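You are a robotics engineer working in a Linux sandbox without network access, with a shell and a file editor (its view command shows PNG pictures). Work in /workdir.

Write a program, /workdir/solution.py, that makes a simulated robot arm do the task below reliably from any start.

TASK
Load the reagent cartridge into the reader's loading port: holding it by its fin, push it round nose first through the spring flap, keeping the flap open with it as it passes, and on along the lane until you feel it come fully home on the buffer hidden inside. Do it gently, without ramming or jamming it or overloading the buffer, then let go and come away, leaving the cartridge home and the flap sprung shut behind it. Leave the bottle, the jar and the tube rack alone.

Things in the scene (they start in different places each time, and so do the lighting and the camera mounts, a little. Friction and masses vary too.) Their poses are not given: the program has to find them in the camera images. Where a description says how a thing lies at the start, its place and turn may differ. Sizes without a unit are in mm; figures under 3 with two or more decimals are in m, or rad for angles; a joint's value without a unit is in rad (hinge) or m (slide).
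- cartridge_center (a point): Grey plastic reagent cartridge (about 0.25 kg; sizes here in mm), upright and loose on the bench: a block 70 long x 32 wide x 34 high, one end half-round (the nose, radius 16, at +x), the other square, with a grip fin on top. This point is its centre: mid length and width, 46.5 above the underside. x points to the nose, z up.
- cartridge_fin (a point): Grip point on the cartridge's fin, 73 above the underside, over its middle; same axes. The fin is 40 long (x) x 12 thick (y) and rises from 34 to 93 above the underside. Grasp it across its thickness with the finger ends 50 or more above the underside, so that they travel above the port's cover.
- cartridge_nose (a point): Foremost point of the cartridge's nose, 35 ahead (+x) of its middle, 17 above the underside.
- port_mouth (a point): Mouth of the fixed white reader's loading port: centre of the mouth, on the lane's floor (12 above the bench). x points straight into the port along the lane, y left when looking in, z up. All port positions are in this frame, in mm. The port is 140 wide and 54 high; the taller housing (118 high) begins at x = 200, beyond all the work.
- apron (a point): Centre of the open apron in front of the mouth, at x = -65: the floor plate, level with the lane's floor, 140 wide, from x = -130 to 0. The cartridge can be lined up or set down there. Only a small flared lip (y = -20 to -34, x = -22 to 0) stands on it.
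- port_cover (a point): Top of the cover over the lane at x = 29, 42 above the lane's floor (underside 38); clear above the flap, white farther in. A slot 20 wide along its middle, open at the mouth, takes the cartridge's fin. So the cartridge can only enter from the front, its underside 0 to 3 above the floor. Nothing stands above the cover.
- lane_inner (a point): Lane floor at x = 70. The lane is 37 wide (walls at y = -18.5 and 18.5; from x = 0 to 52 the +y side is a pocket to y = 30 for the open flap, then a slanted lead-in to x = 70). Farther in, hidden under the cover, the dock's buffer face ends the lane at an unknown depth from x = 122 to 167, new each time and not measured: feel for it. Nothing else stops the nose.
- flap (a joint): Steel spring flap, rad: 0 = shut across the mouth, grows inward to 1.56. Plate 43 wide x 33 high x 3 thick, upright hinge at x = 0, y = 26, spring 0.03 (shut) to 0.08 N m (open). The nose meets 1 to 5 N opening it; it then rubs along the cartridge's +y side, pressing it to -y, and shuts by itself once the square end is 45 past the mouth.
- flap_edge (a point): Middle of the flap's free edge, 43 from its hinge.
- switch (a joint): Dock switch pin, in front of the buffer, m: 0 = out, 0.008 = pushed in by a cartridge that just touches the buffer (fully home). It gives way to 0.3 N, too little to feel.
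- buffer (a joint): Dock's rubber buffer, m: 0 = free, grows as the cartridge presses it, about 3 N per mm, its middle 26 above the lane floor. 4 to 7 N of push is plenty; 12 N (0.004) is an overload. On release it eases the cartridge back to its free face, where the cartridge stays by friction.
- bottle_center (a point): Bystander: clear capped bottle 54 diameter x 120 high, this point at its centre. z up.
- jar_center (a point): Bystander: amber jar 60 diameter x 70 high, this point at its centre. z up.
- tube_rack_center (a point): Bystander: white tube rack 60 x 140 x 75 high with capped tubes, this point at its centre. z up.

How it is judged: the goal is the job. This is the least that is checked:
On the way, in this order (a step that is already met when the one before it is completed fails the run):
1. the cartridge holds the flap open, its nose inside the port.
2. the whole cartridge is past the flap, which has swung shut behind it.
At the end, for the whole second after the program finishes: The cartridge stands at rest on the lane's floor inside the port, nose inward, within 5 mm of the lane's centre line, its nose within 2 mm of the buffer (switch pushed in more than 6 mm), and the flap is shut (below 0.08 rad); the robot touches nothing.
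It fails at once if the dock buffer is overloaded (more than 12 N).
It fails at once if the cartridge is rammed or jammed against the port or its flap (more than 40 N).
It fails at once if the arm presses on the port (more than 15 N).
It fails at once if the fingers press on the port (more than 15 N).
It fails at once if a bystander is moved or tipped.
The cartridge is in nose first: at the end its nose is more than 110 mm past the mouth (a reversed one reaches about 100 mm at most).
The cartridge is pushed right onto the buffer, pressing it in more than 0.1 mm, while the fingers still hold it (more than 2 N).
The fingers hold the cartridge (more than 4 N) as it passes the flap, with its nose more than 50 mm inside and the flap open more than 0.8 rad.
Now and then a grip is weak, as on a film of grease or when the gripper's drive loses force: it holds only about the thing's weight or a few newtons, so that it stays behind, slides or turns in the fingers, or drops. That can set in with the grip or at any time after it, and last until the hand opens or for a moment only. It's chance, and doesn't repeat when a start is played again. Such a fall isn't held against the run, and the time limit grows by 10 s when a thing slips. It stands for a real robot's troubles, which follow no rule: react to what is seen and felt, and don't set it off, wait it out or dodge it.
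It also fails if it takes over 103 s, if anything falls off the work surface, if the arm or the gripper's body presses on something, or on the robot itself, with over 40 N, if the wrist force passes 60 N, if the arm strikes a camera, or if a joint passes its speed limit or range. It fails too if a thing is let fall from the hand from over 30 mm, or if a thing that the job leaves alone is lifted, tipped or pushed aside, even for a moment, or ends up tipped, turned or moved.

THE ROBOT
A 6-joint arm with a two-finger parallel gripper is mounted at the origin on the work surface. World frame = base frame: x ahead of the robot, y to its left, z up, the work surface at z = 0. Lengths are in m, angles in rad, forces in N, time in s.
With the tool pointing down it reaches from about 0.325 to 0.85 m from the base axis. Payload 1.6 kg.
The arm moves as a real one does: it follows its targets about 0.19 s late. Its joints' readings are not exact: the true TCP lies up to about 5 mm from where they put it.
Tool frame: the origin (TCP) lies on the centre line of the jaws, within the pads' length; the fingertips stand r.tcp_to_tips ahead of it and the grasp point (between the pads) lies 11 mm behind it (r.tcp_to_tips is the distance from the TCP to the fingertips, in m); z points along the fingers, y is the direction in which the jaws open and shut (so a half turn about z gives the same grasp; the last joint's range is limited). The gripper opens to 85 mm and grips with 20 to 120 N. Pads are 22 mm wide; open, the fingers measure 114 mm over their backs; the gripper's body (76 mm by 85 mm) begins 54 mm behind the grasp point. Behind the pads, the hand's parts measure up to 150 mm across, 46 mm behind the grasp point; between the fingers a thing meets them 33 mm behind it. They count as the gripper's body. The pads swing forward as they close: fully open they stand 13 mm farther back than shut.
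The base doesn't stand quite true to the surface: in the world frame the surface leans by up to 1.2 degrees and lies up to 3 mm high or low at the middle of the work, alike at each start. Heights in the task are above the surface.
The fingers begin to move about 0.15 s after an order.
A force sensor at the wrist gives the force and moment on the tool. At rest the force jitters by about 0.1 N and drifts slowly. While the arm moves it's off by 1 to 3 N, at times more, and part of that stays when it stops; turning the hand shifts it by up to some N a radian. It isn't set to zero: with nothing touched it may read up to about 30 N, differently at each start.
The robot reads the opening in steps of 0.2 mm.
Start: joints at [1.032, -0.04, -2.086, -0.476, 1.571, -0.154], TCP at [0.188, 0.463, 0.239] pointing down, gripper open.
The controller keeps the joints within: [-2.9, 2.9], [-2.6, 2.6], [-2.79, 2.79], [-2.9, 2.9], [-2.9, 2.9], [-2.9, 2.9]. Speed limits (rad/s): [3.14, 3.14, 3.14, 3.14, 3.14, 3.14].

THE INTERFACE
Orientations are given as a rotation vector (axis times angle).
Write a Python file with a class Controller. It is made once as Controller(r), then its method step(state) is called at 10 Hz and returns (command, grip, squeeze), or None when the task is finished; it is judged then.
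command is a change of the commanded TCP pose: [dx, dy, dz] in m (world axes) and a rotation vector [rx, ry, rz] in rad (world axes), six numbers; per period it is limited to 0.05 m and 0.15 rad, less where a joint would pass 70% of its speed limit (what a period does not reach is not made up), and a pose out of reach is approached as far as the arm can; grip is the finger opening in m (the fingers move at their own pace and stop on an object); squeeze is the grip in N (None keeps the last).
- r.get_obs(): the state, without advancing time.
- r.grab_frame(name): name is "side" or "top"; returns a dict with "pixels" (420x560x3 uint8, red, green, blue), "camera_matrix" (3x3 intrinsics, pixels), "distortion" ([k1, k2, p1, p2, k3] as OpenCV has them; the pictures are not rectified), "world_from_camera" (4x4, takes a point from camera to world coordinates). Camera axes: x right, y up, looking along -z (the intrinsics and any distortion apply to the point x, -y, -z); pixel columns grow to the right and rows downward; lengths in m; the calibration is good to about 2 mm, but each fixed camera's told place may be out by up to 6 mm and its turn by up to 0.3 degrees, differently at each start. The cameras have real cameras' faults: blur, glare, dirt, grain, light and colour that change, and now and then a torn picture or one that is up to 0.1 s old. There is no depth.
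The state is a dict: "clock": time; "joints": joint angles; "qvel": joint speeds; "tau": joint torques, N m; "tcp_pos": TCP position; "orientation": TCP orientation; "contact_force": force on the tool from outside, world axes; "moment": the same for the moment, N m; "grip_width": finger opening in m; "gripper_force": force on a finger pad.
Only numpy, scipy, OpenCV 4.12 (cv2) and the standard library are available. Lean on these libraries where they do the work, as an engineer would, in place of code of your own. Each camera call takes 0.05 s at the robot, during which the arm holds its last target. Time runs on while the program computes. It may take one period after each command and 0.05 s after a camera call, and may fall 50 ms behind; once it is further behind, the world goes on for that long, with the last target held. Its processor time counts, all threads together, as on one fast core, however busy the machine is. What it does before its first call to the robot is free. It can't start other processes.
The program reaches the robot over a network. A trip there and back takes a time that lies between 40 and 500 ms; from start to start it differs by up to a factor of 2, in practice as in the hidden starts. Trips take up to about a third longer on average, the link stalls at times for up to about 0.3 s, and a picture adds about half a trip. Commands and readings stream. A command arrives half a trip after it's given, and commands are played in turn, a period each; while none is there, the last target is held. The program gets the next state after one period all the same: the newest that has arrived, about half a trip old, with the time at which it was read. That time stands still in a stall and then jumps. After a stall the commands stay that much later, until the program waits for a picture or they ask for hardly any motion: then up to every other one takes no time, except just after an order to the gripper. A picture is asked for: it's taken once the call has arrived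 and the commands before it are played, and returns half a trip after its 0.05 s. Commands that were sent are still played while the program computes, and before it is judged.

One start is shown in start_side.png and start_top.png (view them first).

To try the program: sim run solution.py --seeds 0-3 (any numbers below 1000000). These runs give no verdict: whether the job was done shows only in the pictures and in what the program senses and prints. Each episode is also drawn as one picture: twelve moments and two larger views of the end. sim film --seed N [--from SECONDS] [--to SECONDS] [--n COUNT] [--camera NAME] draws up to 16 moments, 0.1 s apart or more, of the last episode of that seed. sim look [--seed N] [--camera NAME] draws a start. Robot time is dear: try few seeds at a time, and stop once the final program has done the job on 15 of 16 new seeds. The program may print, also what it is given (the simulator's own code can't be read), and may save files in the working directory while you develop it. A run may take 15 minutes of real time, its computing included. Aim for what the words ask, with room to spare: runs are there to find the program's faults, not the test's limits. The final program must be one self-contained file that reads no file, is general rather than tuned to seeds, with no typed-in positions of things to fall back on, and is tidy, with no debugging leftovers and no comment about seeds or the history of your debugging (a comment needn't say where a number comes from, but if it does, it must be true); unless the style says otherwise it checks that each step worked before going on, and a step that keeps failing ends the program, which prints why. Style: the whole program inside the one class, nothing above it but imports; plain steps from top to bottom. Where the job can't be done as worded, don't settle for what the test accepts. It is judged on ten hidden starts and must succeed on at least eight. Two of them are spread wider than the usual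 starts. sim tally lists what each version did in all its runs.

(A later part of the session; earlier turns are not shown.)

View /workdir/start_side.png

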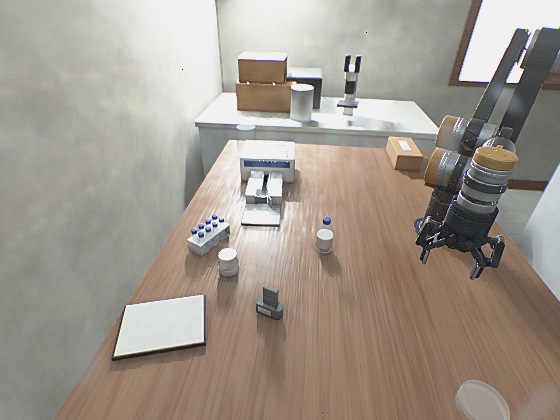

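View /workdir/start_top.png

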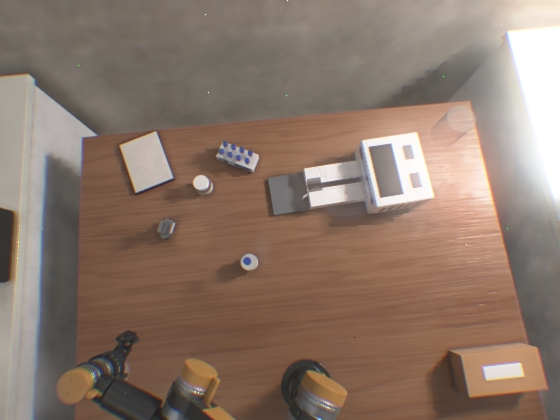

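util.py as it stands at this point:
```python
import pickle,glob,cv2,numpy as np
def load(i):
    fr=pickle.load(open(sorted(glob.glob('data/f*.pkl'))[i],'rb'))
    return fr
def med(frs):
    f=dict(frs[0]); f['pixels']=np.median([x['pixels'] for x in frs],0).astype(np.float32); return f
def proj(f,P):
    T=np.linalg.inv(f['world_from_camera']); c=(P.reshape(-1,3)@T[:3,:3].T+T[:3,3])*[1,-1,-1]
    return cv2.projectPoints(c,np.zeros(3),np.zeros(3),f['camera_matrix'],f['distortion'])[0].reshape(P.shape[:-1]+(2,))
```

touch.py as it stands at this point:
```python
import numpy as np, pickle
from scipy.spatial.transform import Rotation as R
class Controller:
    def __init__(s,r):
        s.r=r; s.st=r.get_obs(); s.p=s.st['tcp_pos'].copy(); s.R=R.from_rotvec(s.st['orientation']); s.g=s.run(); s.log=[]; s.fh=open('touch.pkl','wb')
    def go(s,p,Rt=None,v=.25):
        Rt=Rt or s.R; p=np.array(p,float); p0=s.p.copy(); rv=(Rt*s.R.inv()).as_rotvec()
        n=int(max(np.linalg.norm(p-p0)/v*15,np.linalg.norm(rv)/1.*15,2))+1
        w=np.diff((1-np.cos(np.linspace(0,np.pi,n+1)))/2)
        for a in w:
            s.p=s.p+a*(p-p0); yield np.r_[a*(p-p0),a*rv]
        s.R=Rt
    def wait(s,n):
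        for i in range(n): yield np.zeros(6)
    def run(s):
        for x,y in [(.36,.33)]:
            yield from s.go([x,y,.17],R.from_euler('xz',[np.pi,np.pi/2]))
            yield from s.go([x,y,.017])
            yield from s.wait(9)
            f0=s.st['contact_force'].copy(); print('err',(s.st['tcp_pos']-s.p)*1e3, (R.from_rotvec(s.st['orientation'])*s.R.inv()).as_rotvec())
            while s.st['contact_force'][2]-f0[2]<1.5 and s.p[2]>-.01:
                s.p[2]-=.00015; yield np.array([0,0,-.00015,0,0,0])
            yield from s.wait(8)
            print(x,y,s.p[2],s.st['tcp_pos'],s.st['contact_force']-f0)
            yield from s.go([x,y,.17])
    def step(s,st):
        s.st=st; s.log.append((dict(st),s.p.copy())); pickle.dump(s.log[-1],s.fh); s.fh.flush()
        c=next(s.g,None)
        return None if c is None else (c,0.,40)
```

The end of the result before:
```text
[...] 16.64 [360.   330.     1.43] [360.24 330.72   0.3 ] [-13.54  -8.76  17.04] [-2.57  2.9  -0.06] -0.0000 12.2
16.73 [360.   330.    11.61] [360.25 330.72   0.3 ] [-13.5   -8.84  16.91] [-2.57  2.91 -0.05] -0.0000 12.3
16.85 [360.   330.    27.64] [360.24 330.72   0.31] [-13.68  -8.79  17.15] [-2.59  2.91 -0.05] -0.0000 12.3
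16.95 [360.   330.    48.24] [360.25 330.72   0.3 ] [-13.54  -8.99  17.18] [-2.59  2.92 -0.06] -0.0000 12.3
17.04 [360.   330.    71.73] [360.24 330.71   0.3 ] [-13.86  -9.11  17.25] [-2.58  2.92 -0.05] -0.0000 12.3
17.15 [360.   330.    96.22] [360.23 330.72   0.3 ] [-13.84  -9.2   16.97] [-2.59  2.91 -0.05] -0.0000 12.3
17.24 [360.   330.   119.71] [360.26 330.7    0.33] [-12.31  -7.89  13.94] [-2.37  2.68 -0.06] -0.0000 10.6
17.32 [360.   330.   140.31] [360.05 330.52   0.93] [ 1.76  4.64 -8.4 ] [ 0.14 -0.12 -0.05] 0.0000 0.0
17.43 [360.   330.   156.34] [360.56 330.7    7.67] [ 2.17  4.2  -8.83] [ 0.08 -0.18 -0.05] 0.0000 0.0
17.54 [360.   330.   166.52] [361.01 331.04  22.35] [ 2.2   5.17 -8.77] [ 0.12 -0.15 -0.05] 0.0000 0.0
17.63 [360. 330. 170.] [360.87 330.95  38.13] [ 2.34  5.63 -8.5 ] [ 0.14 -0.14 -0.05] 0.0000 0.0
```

```bash
cd /workdir; python3 - <<'E'
s=open('touch.py').read()
s=s.replace("for x,y in [(.36,.33)]:","last=np.array([.36,.33,.0])\n        for x,y in [(.62,.48),(.63,.13),(.72,-.08),(.35,.02),(.35,-.25)]:")
s=s.replace("[x,y,.017]","[x,y,last[2]+.002+.022*np.hypot(x-last[0],y-last[1])]")
s=s.replace("            yield from s.wait(8)\n","            last=np.array([x,y,s.p[2]])\n")
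s=s.replace("print(x,y,s.p[2],s.st['tcp_pos'],s.st['contact_force']-f0)","print(x,y,s.p[2],s.st['tcp_pos'],s.st['contact_force']-f0)")
open('touch.py','w').write(s)
E
sim run touch.py --seeds 0
```

```text
seed 0: ran (53.93 s)
  peaks (forces smoothed over 0.04 s; joint_speed as a share of its limit): {'wrist_N': 38.15, 'joint_speed': 0.52}
  printed:
    err [0.40949308 0.57213436 2.41654021] [ 0.00466105  0.00015624 -0.00039629]
    0.62 0.48 -0.004896334351286408 [ 0.62010657  0.48061361 -0.00218264] [-1.78294189 -1.30433156  2.73856728]
    err [-0.35948513  0.61217836  2.09398476] [4.20300697e-03 1.17953663e-03 9.02244371e-05]
    0.63 0.13 -0.0011931921352812986 [0.63010856 0.13059557 0.00147646] [-2.31540728 -0.21838281  2.54112241]
    err [0.23151402 0.68847805 5.10088562] [0.0042021  0.00139112 0.00022576]
    0.72 -0.08 0.00043321811458888176 [ 0.72002067 -0.07939416  0.00300543] [-1.16201713  0.09970064  2.23555906]
    err [ 0.2632202  -0.10641287  2.65055118] [ 0.00419837  0.00059467 -0.00199819]
    0.35 0.02 0.0015652759891530352 [0.35004201 0.02062878 0.00414309] [-0.75277981  0.00918993  1.93678165]
    err [ 0.63092979 -0.11522745  3.18433003] [0.00300117 0.00041264 0.0001672 ]
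    0.35 -0.25 0.003205275989153016 [ 0.35011477 -0.24946493  0.00594326] [-4.50995053  3.65438551  8.17153506]
seed 0 drawn, picture: /workdir/pics/film_17_0.png
1 run
```

```bash
cd /workdir; python3 -c "
from util import *
P=np.array([(.36,.33,.55),(.62,.48,-2.15),(.63,.13,1.5),(.72,-.08,3.05),(.35,.02,4.15),(.35,-.25,6.05)])
A=np.c_[np.ones(6),P[:,:2]];c=np.linalg.lstsq(A,P[:,2]-8,rcond=None)[0];print(c,A@c-P[:,2]+8)
for i in range(14):
  fr=load(i)
  print(i,[(c,[round(float(f['pixels'][120:330,150:450].mean()),1) for f in fr[c]],[round(float(np.abs(f['pixels']*1.-fr[c][0]['pixels'])[120:330,150:450].mean()),1) for f in fr[c][1:]]) for c in fr])
"
sed -i 's/for x,y in \[(.62,.48),.*\]:/for x,y in [(.36,.33),(.35,.02)]:/; s/last=np.array(\[.36,.33,.0\])/last=np.array([.36,.33,.004])/' touch.py; sim run touch.py --seeds 1
```

```text
[-2.49259627 -4.52955053 -9.79346709] [ 0.0949214   0.1482182  -0.11936383 -0.02039528 -0.4238083   0.32042782]
0 [('side', [103.1, 103.7, 105.6, 105.9], [2.7, 3.9, 4.2]), ('top', [166.2, 166.2, 166.2, 166.2], [0.4, 0.4, 0.4])]
1 [('side', [122.1, 122.1, 122.1, 122.1], [1.7, 1.7, 1.7]), ('top', [135.2, 137.0, 133.1, 135.2], [1.8, 2.0, 0.2])]
2 [('side', [163.8, 163.8, 163.9], [4.3, 4.3]), ('top', [170.8, 168.4, 170.8], [2.4, 0.2])]
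3 [('side', [121.4, 121.4, 121.5], [2.7, 2.7]), ('top', [139.8, 139.8, 139.7], [1.2, 1.2])]
4 [('side', [110.7, 109.5, 110.1], [9.7, 9.5]), ('top', [128.5, 126.1, 126.7], [7.7, 7.5])]
5 [('side', [122.5, 122.5, 122.4], [1.7, 1.7]), ('top', [119.8, 118.6, 118.3], [5.8, 5.5])]
6 [('side', [79.5, 82.9, 77.5], [5.5, 3.8]), ('top', [138.8, 140.7, 138.8], [7.1, 4.8])]
7 [('side', [141.4, 140.9, 141.1], [3.1, 2.6]), ('top', [131.3, 131.3, 129.9], [0.7, 1.5])]
8 [('side', [124.7, 124.7, 124.7], [2.1, 2.1]), ('top', [126.3, 130.4, 128.0], [8.5, 1.8])]
9 [('side', [96.6, 96.4, 96.3], [2.1, 2.1]), ('top', [197.9, 197.8, 197.9], [6.2, 6.2])]
10 [('side', [127.1, 125.2, 123.8], [12.1, 7.8]), ('top', [146.1, 146.3, 146.3], [1.1, 1.1])]
11 [('side', [157.5, 150.4, 148.0], [15.1, 29.4]), ('top', [216.8, 216.5, 213.1], [12.6, 21.6])]
12 [('side', [109.1, 111.2, 103.2], [8.3, 11.0]), ('top', [153.1, 153.1, 152.7], [1.4, 1.4])]
13 [('side', [110.2, 110.1, 110.1], [1.8, 1.8]), ('top', [130.1, 130.8, 130.3], [4.3, 4.2])]
seed 1: ran (19.52 s)
  peaks (forces smoothed over 0.04 s; joint_speed as a share of its limit): {'wrist_N': 25.44, 'joint_speed': 0.54}
  printed:
    err [0.04553086 0.37444714 1.54149739] [ 0.00417388  0.000762   -0.00034518]
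    0.36 0.33 -0.0019500000000000127 [0.360084   0.33063933 0.00048482] [-1.9306595  -1.84410977  4.02972773]
    err [-0.31547626  0.42741612  1.54714146] [ 0.00411588  0.00131836 -0.00033317]
    0.35 0.02 0.0017735474644791725 [0.35009883 0.02059915 0.00412926] [-1.50722685  0.15685889  2.56615992]
seed 1 drawn, picture: /workdir/pics/film_18_1.png
1 run
```

```bash
cd /workdir; cat > vis.py <<'E'
import cv2
import numpy as np
from scipy import ndimage
from scipy.optimize import least_squares
from scipy.spatial.transform import Rotation


class V:
    BENCH_ORIGIN = np.array([0.0, 0.0, -0.0025])
    BENCH_TURN = Rotation.from_rotvec([-0.0098, 0.0045, 0.0])
    CELL = 0.004
    X0, Y0 = 0.10, -0.75
    NX, NY = 220, 375

    def view(self, frames):
        T = frames[0]["world_from_camera"]
        turn = self.BENCH_TURN.inv()
        return dict(image=np.median([f["pixels"] for f in frames], axis=0).astype(np.float32),
                    matrix=frames[0]["camera_matrix"], distortion=frames[0]["distortion"],
                    place=turn.apply(T[:3, 3] - self.BENCH_ORIGIN),
                    axes=turn.as_matrix() @ T[:3, :3] * [1, -1, -1])

    def project(self, view, points):
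        local = (points.reshape(-1, 3) - view["place"]) @ view["axes"]
        pixels = cv2.projectPoints(local, np.zeros(3), np.zeros(3), view["matrix"], view["distortion"])[0]
        return pixels.reshape(points.shape[:-1] + (2,))

    def overhead(self, view, height):
        x = self.X0 + self.CELL * np.linspace(-0.5, self.NX - 0.5, 2 * 44 + 1)[1::2]
        y = self.Y0 + self.CELL * np.linspace(-0.5, self.NY - 0.5, 2 * 75 + 1)[1::2]
        grid = np.stack(np.meshgrid(x, y, [height], indexing="ij"), -1)[:, :, 0]
        pixels = cv2.resize(self.project(view, grid).astype(np.float32), (self.NY, self.NX))
        return cv2.remap(view["image"], pixels, None, cv2.INTER_LINEAR, borderMode=cv2.BORDER_REPLICATE)

    @staticmethod
    def placed(pose, points):
        c, s = np.cos(pose[2]), np.sin(pose[2])
        return np.asarray(points) @ np.array([[c, s, 0], [-s, c, 0], [0, 0, 1]]) + [pose[0], pose[1], 0]

    @staticmethod
    def prism(outline, low, high, walls=None):
        """faces of an upright prism, outline anticlockwise, in mm."""
        ring = list(zip(outline, outline[1:] + outline[:1]))
        faces = [[(*a, low), (*b, low), (*b, high), (*a, high)] for a, b in ring]
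        faces.append([(*p, high) for p in outline])
        return [np.array(f, float) / 1000 for f in faces]

    def box(self, x0, x1, y0, y1, low, high):
        return self.prism([(x0, y0), (x1, y0), (x1, y1), (x0, y1)], low, high)

    def model(self, faces):
        normals = np.array([np.cross(f[1] - f[0], f[2] - f[1]) for f in faces])
        ends = np.cumsum([len(f) for f in faces])
        return dict(points=np.vstack(faces), normals=normals, starts=np.r_[0, ends[:-1]], ends=ends)

    def reader_model(self):
        faces = self.box(200, 385, -115, 115, 0, 118) + self.box(-130, 0, -70, 70, 0, 12)
        faces += self.box(0, 200, -70, 70, 0, 54)[:3:2] + self.box(0, 200, -70, 70, 12, 54)[3:]
        faces += self.box(58, 200, -10, 10, 0, 54)[4:] + self.box(0, 58, -18.5, 30, 12, 54)[3:]
        faces += self.box(-25, 0, -70, 70, 0, 12)[4:]
        faces += self.prism([(-22, -34), (-20, -37), (0, -23), (0, -20)], 12, 50)
        return self.model(faces)

    def cartridge_model(self, floor=0.0):
        nose = [(19 + 16 * np.cos(a), 16 * np.sin(a)) for a in np.radians(np.arange(-90, 91, 36))]
        faces = self.prism([(-35, -16)] + nose + [(-35, 16)], 0, 34)
        faces += self.box(-28, 12, -16, 16, 8, 26)[:3:2]
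        faces += self.box(-20, 20, -6, 6, 34, 93)
        return self.model([f + [0, 0, floor] for f in faces])

    def coverage(self, view, model, pose, window, fine=5):
        left, top, width, height = window
        points = self.placed(pose, model["points"])
        normals = self.placed([0, 0, pose[2]], model["normals"])
        facing = np.sum(normals * (view["place"] - points[model["starts"]]), axis=1) > 0
        corners = np.rint(((self.project(view, points) - [left, top] + 0.5) * fine - 0.5) * 16).astype(np.int32)
        labels = np.zeros((height * fine, width * fine), np.uint8)
        shown = np.flatnonzero(facing)
        for label, i in enumerate(shown, 1):
            cv2.fillConvexPoly(labels, corners[model["starts"][i]:model["ends"][i]], label, shift=4)
        count = len(shown) + 1
        cells = (np.arange(height)[:, None, None, None] * width + np.arange(width)[:, None]) * count
        cover = np.bincount((labels.reshape(height, fine, width, fine) + cells).ravel(), minlength=height * width * count)
        return cover.reshape(height, width, count).astype(np.float32) / fine ** 2

    def window(self, view, model, pose, margin):
        pixels = self.project(view, self.placed(pose, model["points"]))
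        low = np.clip(np.floor(pixels.min(0)) - margin, 0, [550, 410]).astype(int)
        high = np.clip(np.ceil(pixels.max(0)) + margin, low + 8, [560, 420]).astype(int)
        return (*low, *(high - low))

    def misfit(self, view, model, pose, window, soften=0.0, debug=False):
        left, top, width, height = window
        image = view["image"][top:top + height, left:left + width]
        if soften:
            image = cv2.GaussianBlur(image, (0, 0), soften)
        cover = cv2.GaussianBlur(self.coverage(view, model, pose, window), (0, 0), np.hypot(view["blur"], soften))
        outside = cover[..., :1]
        weight = outside ** 6 + 1e-6
        ground = cv2.GaussianBlur(image * weight, (0, 0), 2.0 + soften) / cv2.GaussianBlur(weight, (0, 0), 2.0 + soften)[..., None]
        shares = cover[..., 1:].reshape(width * height, -1)
        rest = (image - outside * ground).reshape(-1, 3)
        mean = rest.sum(0) / shares.sum()
        colours = np.linalg.solve(shares.T @ shares + 0.2 * np.eye(shares.shape[1]), shares.T @ rest + 0.2 * mean)
        error = rest - shares @ colours
        if debug:
            return image, image - error.reshape(image.shape)
        return (error @ self.MIX).ravel()

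    MIX = np.array([[0.3, 0.6, 0.1], [0.7, 0, -0.7]]).T

    def fit(self, view, model, pose, window, soften=0.0, rounds=6):
        pose = np.array(pose, float)
        reach = np.ptp(model["points"][:, 0]) / 2
        steps = np.array([1, 1, 1 / reach]) * 0.001 * (1 + soften)
        residual = lambda p: self.misfit(view, model, p, window, soften)
        jac = lambda p: np.stack([(residual(p + d) - residual(p - d)) / (2 * d.sum()) for d in np.diag(steps)], 1)
        result = least_squares(residual, pose, jac, x_scale=steps, loss="soft_l1", f_scale=10.0, max_nfev=rounds, ftol=1e-3)
        return result.x, result.cost

    def woodness(self, image):
        return (image[..., 0] - image[..., 2]) / (image[..., 0] + image[..., 2] + 10)

    def coarse_reader(self, top):
        wood = self.woodness(self.overhead(top, 0.035))
        wood = cv2.resize(wood, None, fx=0.5, fy=0.5, interpolation=cv2.INTER_AREA)
        wood = np.clip(wood / np.maximum(ndimage.grey_closing(cv2.blur(wood, (3, 3)), 36), 0.03), 0, 1)
        u, v = np.mgrid[-36:37, -36:37] * 2 * self.CELL
        best = (-np.inf,)
        for yaw in np.radians(np.arange(0, 360, 4)):
            x = u * np.cos(yaw) + v * np.sin(yaw) + 0.08
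            y = np.abs(v * np.cos(yaw) - u * np.sin(yaw))
            gap = np.minimum(np.maximum(np.abs(x - 0.035) - 0.165, y - 0.07), np.maximum(np.abs(x - 0.27) - 0.07, y - 0.12))
            inside = (gap < 0) * (gap > -0.035) * (x < 0.3)
            around = (gap > 0) * (gap < 0.03) * (x < 0.3)
            score = cv2.filter2D(wood, -1, around / around.sum() - inside / inside.sum(), borderType=cv2.BORDER_REPLICATE)
            i, j = np.unravel_index(score.argmax(), score.shape)
            best = max(best, (score[i, j], i, j, yaw))
        score, i, j, yaw = best
        centre = [self.X0 + (2 * i + 0.5) * self.CELL, self.Y0 + (2 * j + 0.5) * self.CELL, yaw]
        return np.r_[self.placed(centre, [-0.08, 0, 0])[:2], yaw], score
E
cat > t1.py <<'E'
from vis import *; from util import load; import time
np.set_printoptions(precision=4,suppress=True,linewidth=150)
v=V(); M=v.reader_model(); rows=[]; O=[]
for i in range(14):
    fr=load(i); top=v.view(fr['top']); side=v.view(fr['side']); top['blur']=.8; side['blur']=.6
    t=time.process_time(); p,sc=v.coarse_reader(top); t1=time.process_time()
    R=v.model(v.box(-130,190,-70,70,0,54))
    w=v.window(top,R,p,6); p1,c=v.fit(top,M,p,w,1.5); p2,c=v.fit(top,M,p1,w)
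    t2=time.process_time()
    ws=v.window(side,R,p2,6); q1,c=v.fit(side,M,p2,ws,1.5); q2,c=v.fit(side,M,q1,ws)
    print(i,'%.2f'%sc,p2,(p-p2)*1e3,(q2-p2)*1e3,'%.2f %.2f'%(t1-t,t2-t1))
    if i<6:
      im=[]
      for vw,pp,ww in((top,p2,w),(side,q2,ws)):
        for a in v.misfit(vw,M,pp,ww,debug=True):
            a=cv2.resize(a,None,fx=4,fy=4,interpolation=cv2.INTER_CUBIC); b=np.zeros((320,480,3)); a=a[:320,:480]; b[:a.shape[0],:a.shape[1]]=a; im.append(b)
      rows.append(np.hstack(im))
    X,Y=np.meshgrid(np.arange(-.16,.42,.001),np.arange(.15,-.15,-.001))
    if i in(2,5,7): O.append(np.hstack([cv2.remap(top['image'],v.project(top,v.placed(p2,np.dstack([X,Y,X*0+h]))).astype(np.float32),None,cv2.INTER_CUBIC) for h in (.012,.054,.118)]))
cv2.imwrite('v.png',np.vstack(rows).clip(0,255)[...,::-1])
cv2.imwrite('v2.png',np.vstack(O).clip(0,255)[...,::-1])
E
export OMP_NUM_THREADS=1 OPENBLAS_NUM_THREADS=1; python3 t1.py
```

View /workdir/v.png

View /workdir/v2.png

```text
0 0.77 [ 0.5166 -0.1188  5.0309] [ 0.7118  6.8365 -4.3328] [  3.5313 -10.0763  -7.3296] 0.70 0.46
1 0.73 [ 0.5551 -0.1195  4.4243] [-1.7138  1.1404 43.7437] [-6.4829  0.8535 -4.7455] 0.72 0.30
2 0.71 [ 0.5438 -0.1038  4.5978] [-1.4024  3.3198  9.8804] [ 2.9179 -2.6208  5.2068] 0.61 0.14
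3 0.70 [ 0.593  -0.1513  4.7959] [ 4.6404  2.8309 21.1852] [-0.5889 -5.5051 -5.4804] 0.67 0.25
4 0.71 [0.4693 0.012  4.4599] [ 4.0809 -2.4182  8.1186] [6.1617 0.6121 3.2137] 0.71 0.40
5 0.73 [ 0.4493 -0.1746  4.4751] [ 2.5658  1.3919 62.7652] [ 2.1684  3.6797 -3.8637] 0.69 0.33
6 0.77 [ 0.522  -0.0617  4.6589] [-1.1988 -6.3626 18.5553] [ 0.7202 -1.6047 -4.9544] 0.57 0.26
7 0.75 [ 0.6004 -0.1238  4.5642] [-2.032  -0.6821 43.4963] [ 4.4726 -3.6103 -0.7606] 0.57 0.20
8 0.72 [0.6228 0.0311 4.9249] [ 3.8794 -5.4716 31.8408] [-2.6594 -9.8957  0.3161] 0.56 0.36
9 0.75 [ 0.5682 -0.0032  4.9198] [ 2.4894 -3.1796 36.904 ] [-3.0894 11.2644  0.2074] 0.76 0.32
10 0.79 [ 0.5188 -0.1637  4.5056] [-2.8727 -1.5378 32.3032] [-0.5354  5.1255  6.6813] 0.61 0.20
11 0.64 [ 0.5305 -0.1335  4.4279] [-1.1771  7.1224 40.1654] [11.3433 -3.226   9.0568] 0.57 0.23
12 0.70 [ 0.6124 -0.1056  4.5264] [-0.54    4.3413 11.4962] [ 5.1103 -7.1716 15.4476] 0.79 0.23
13 0.65 [ 0.5823 -0.1342  4.586 ] [ 0.0566  1.7531 21.622 ] [-6.5114 -8.1788  0.4552] 0.74 0.23
[ WARN:0@26.267] global loadsave.cpp:1063 imwrite_ Unsupported depth image for selected encoder is fallbacked to CV_8U.
```

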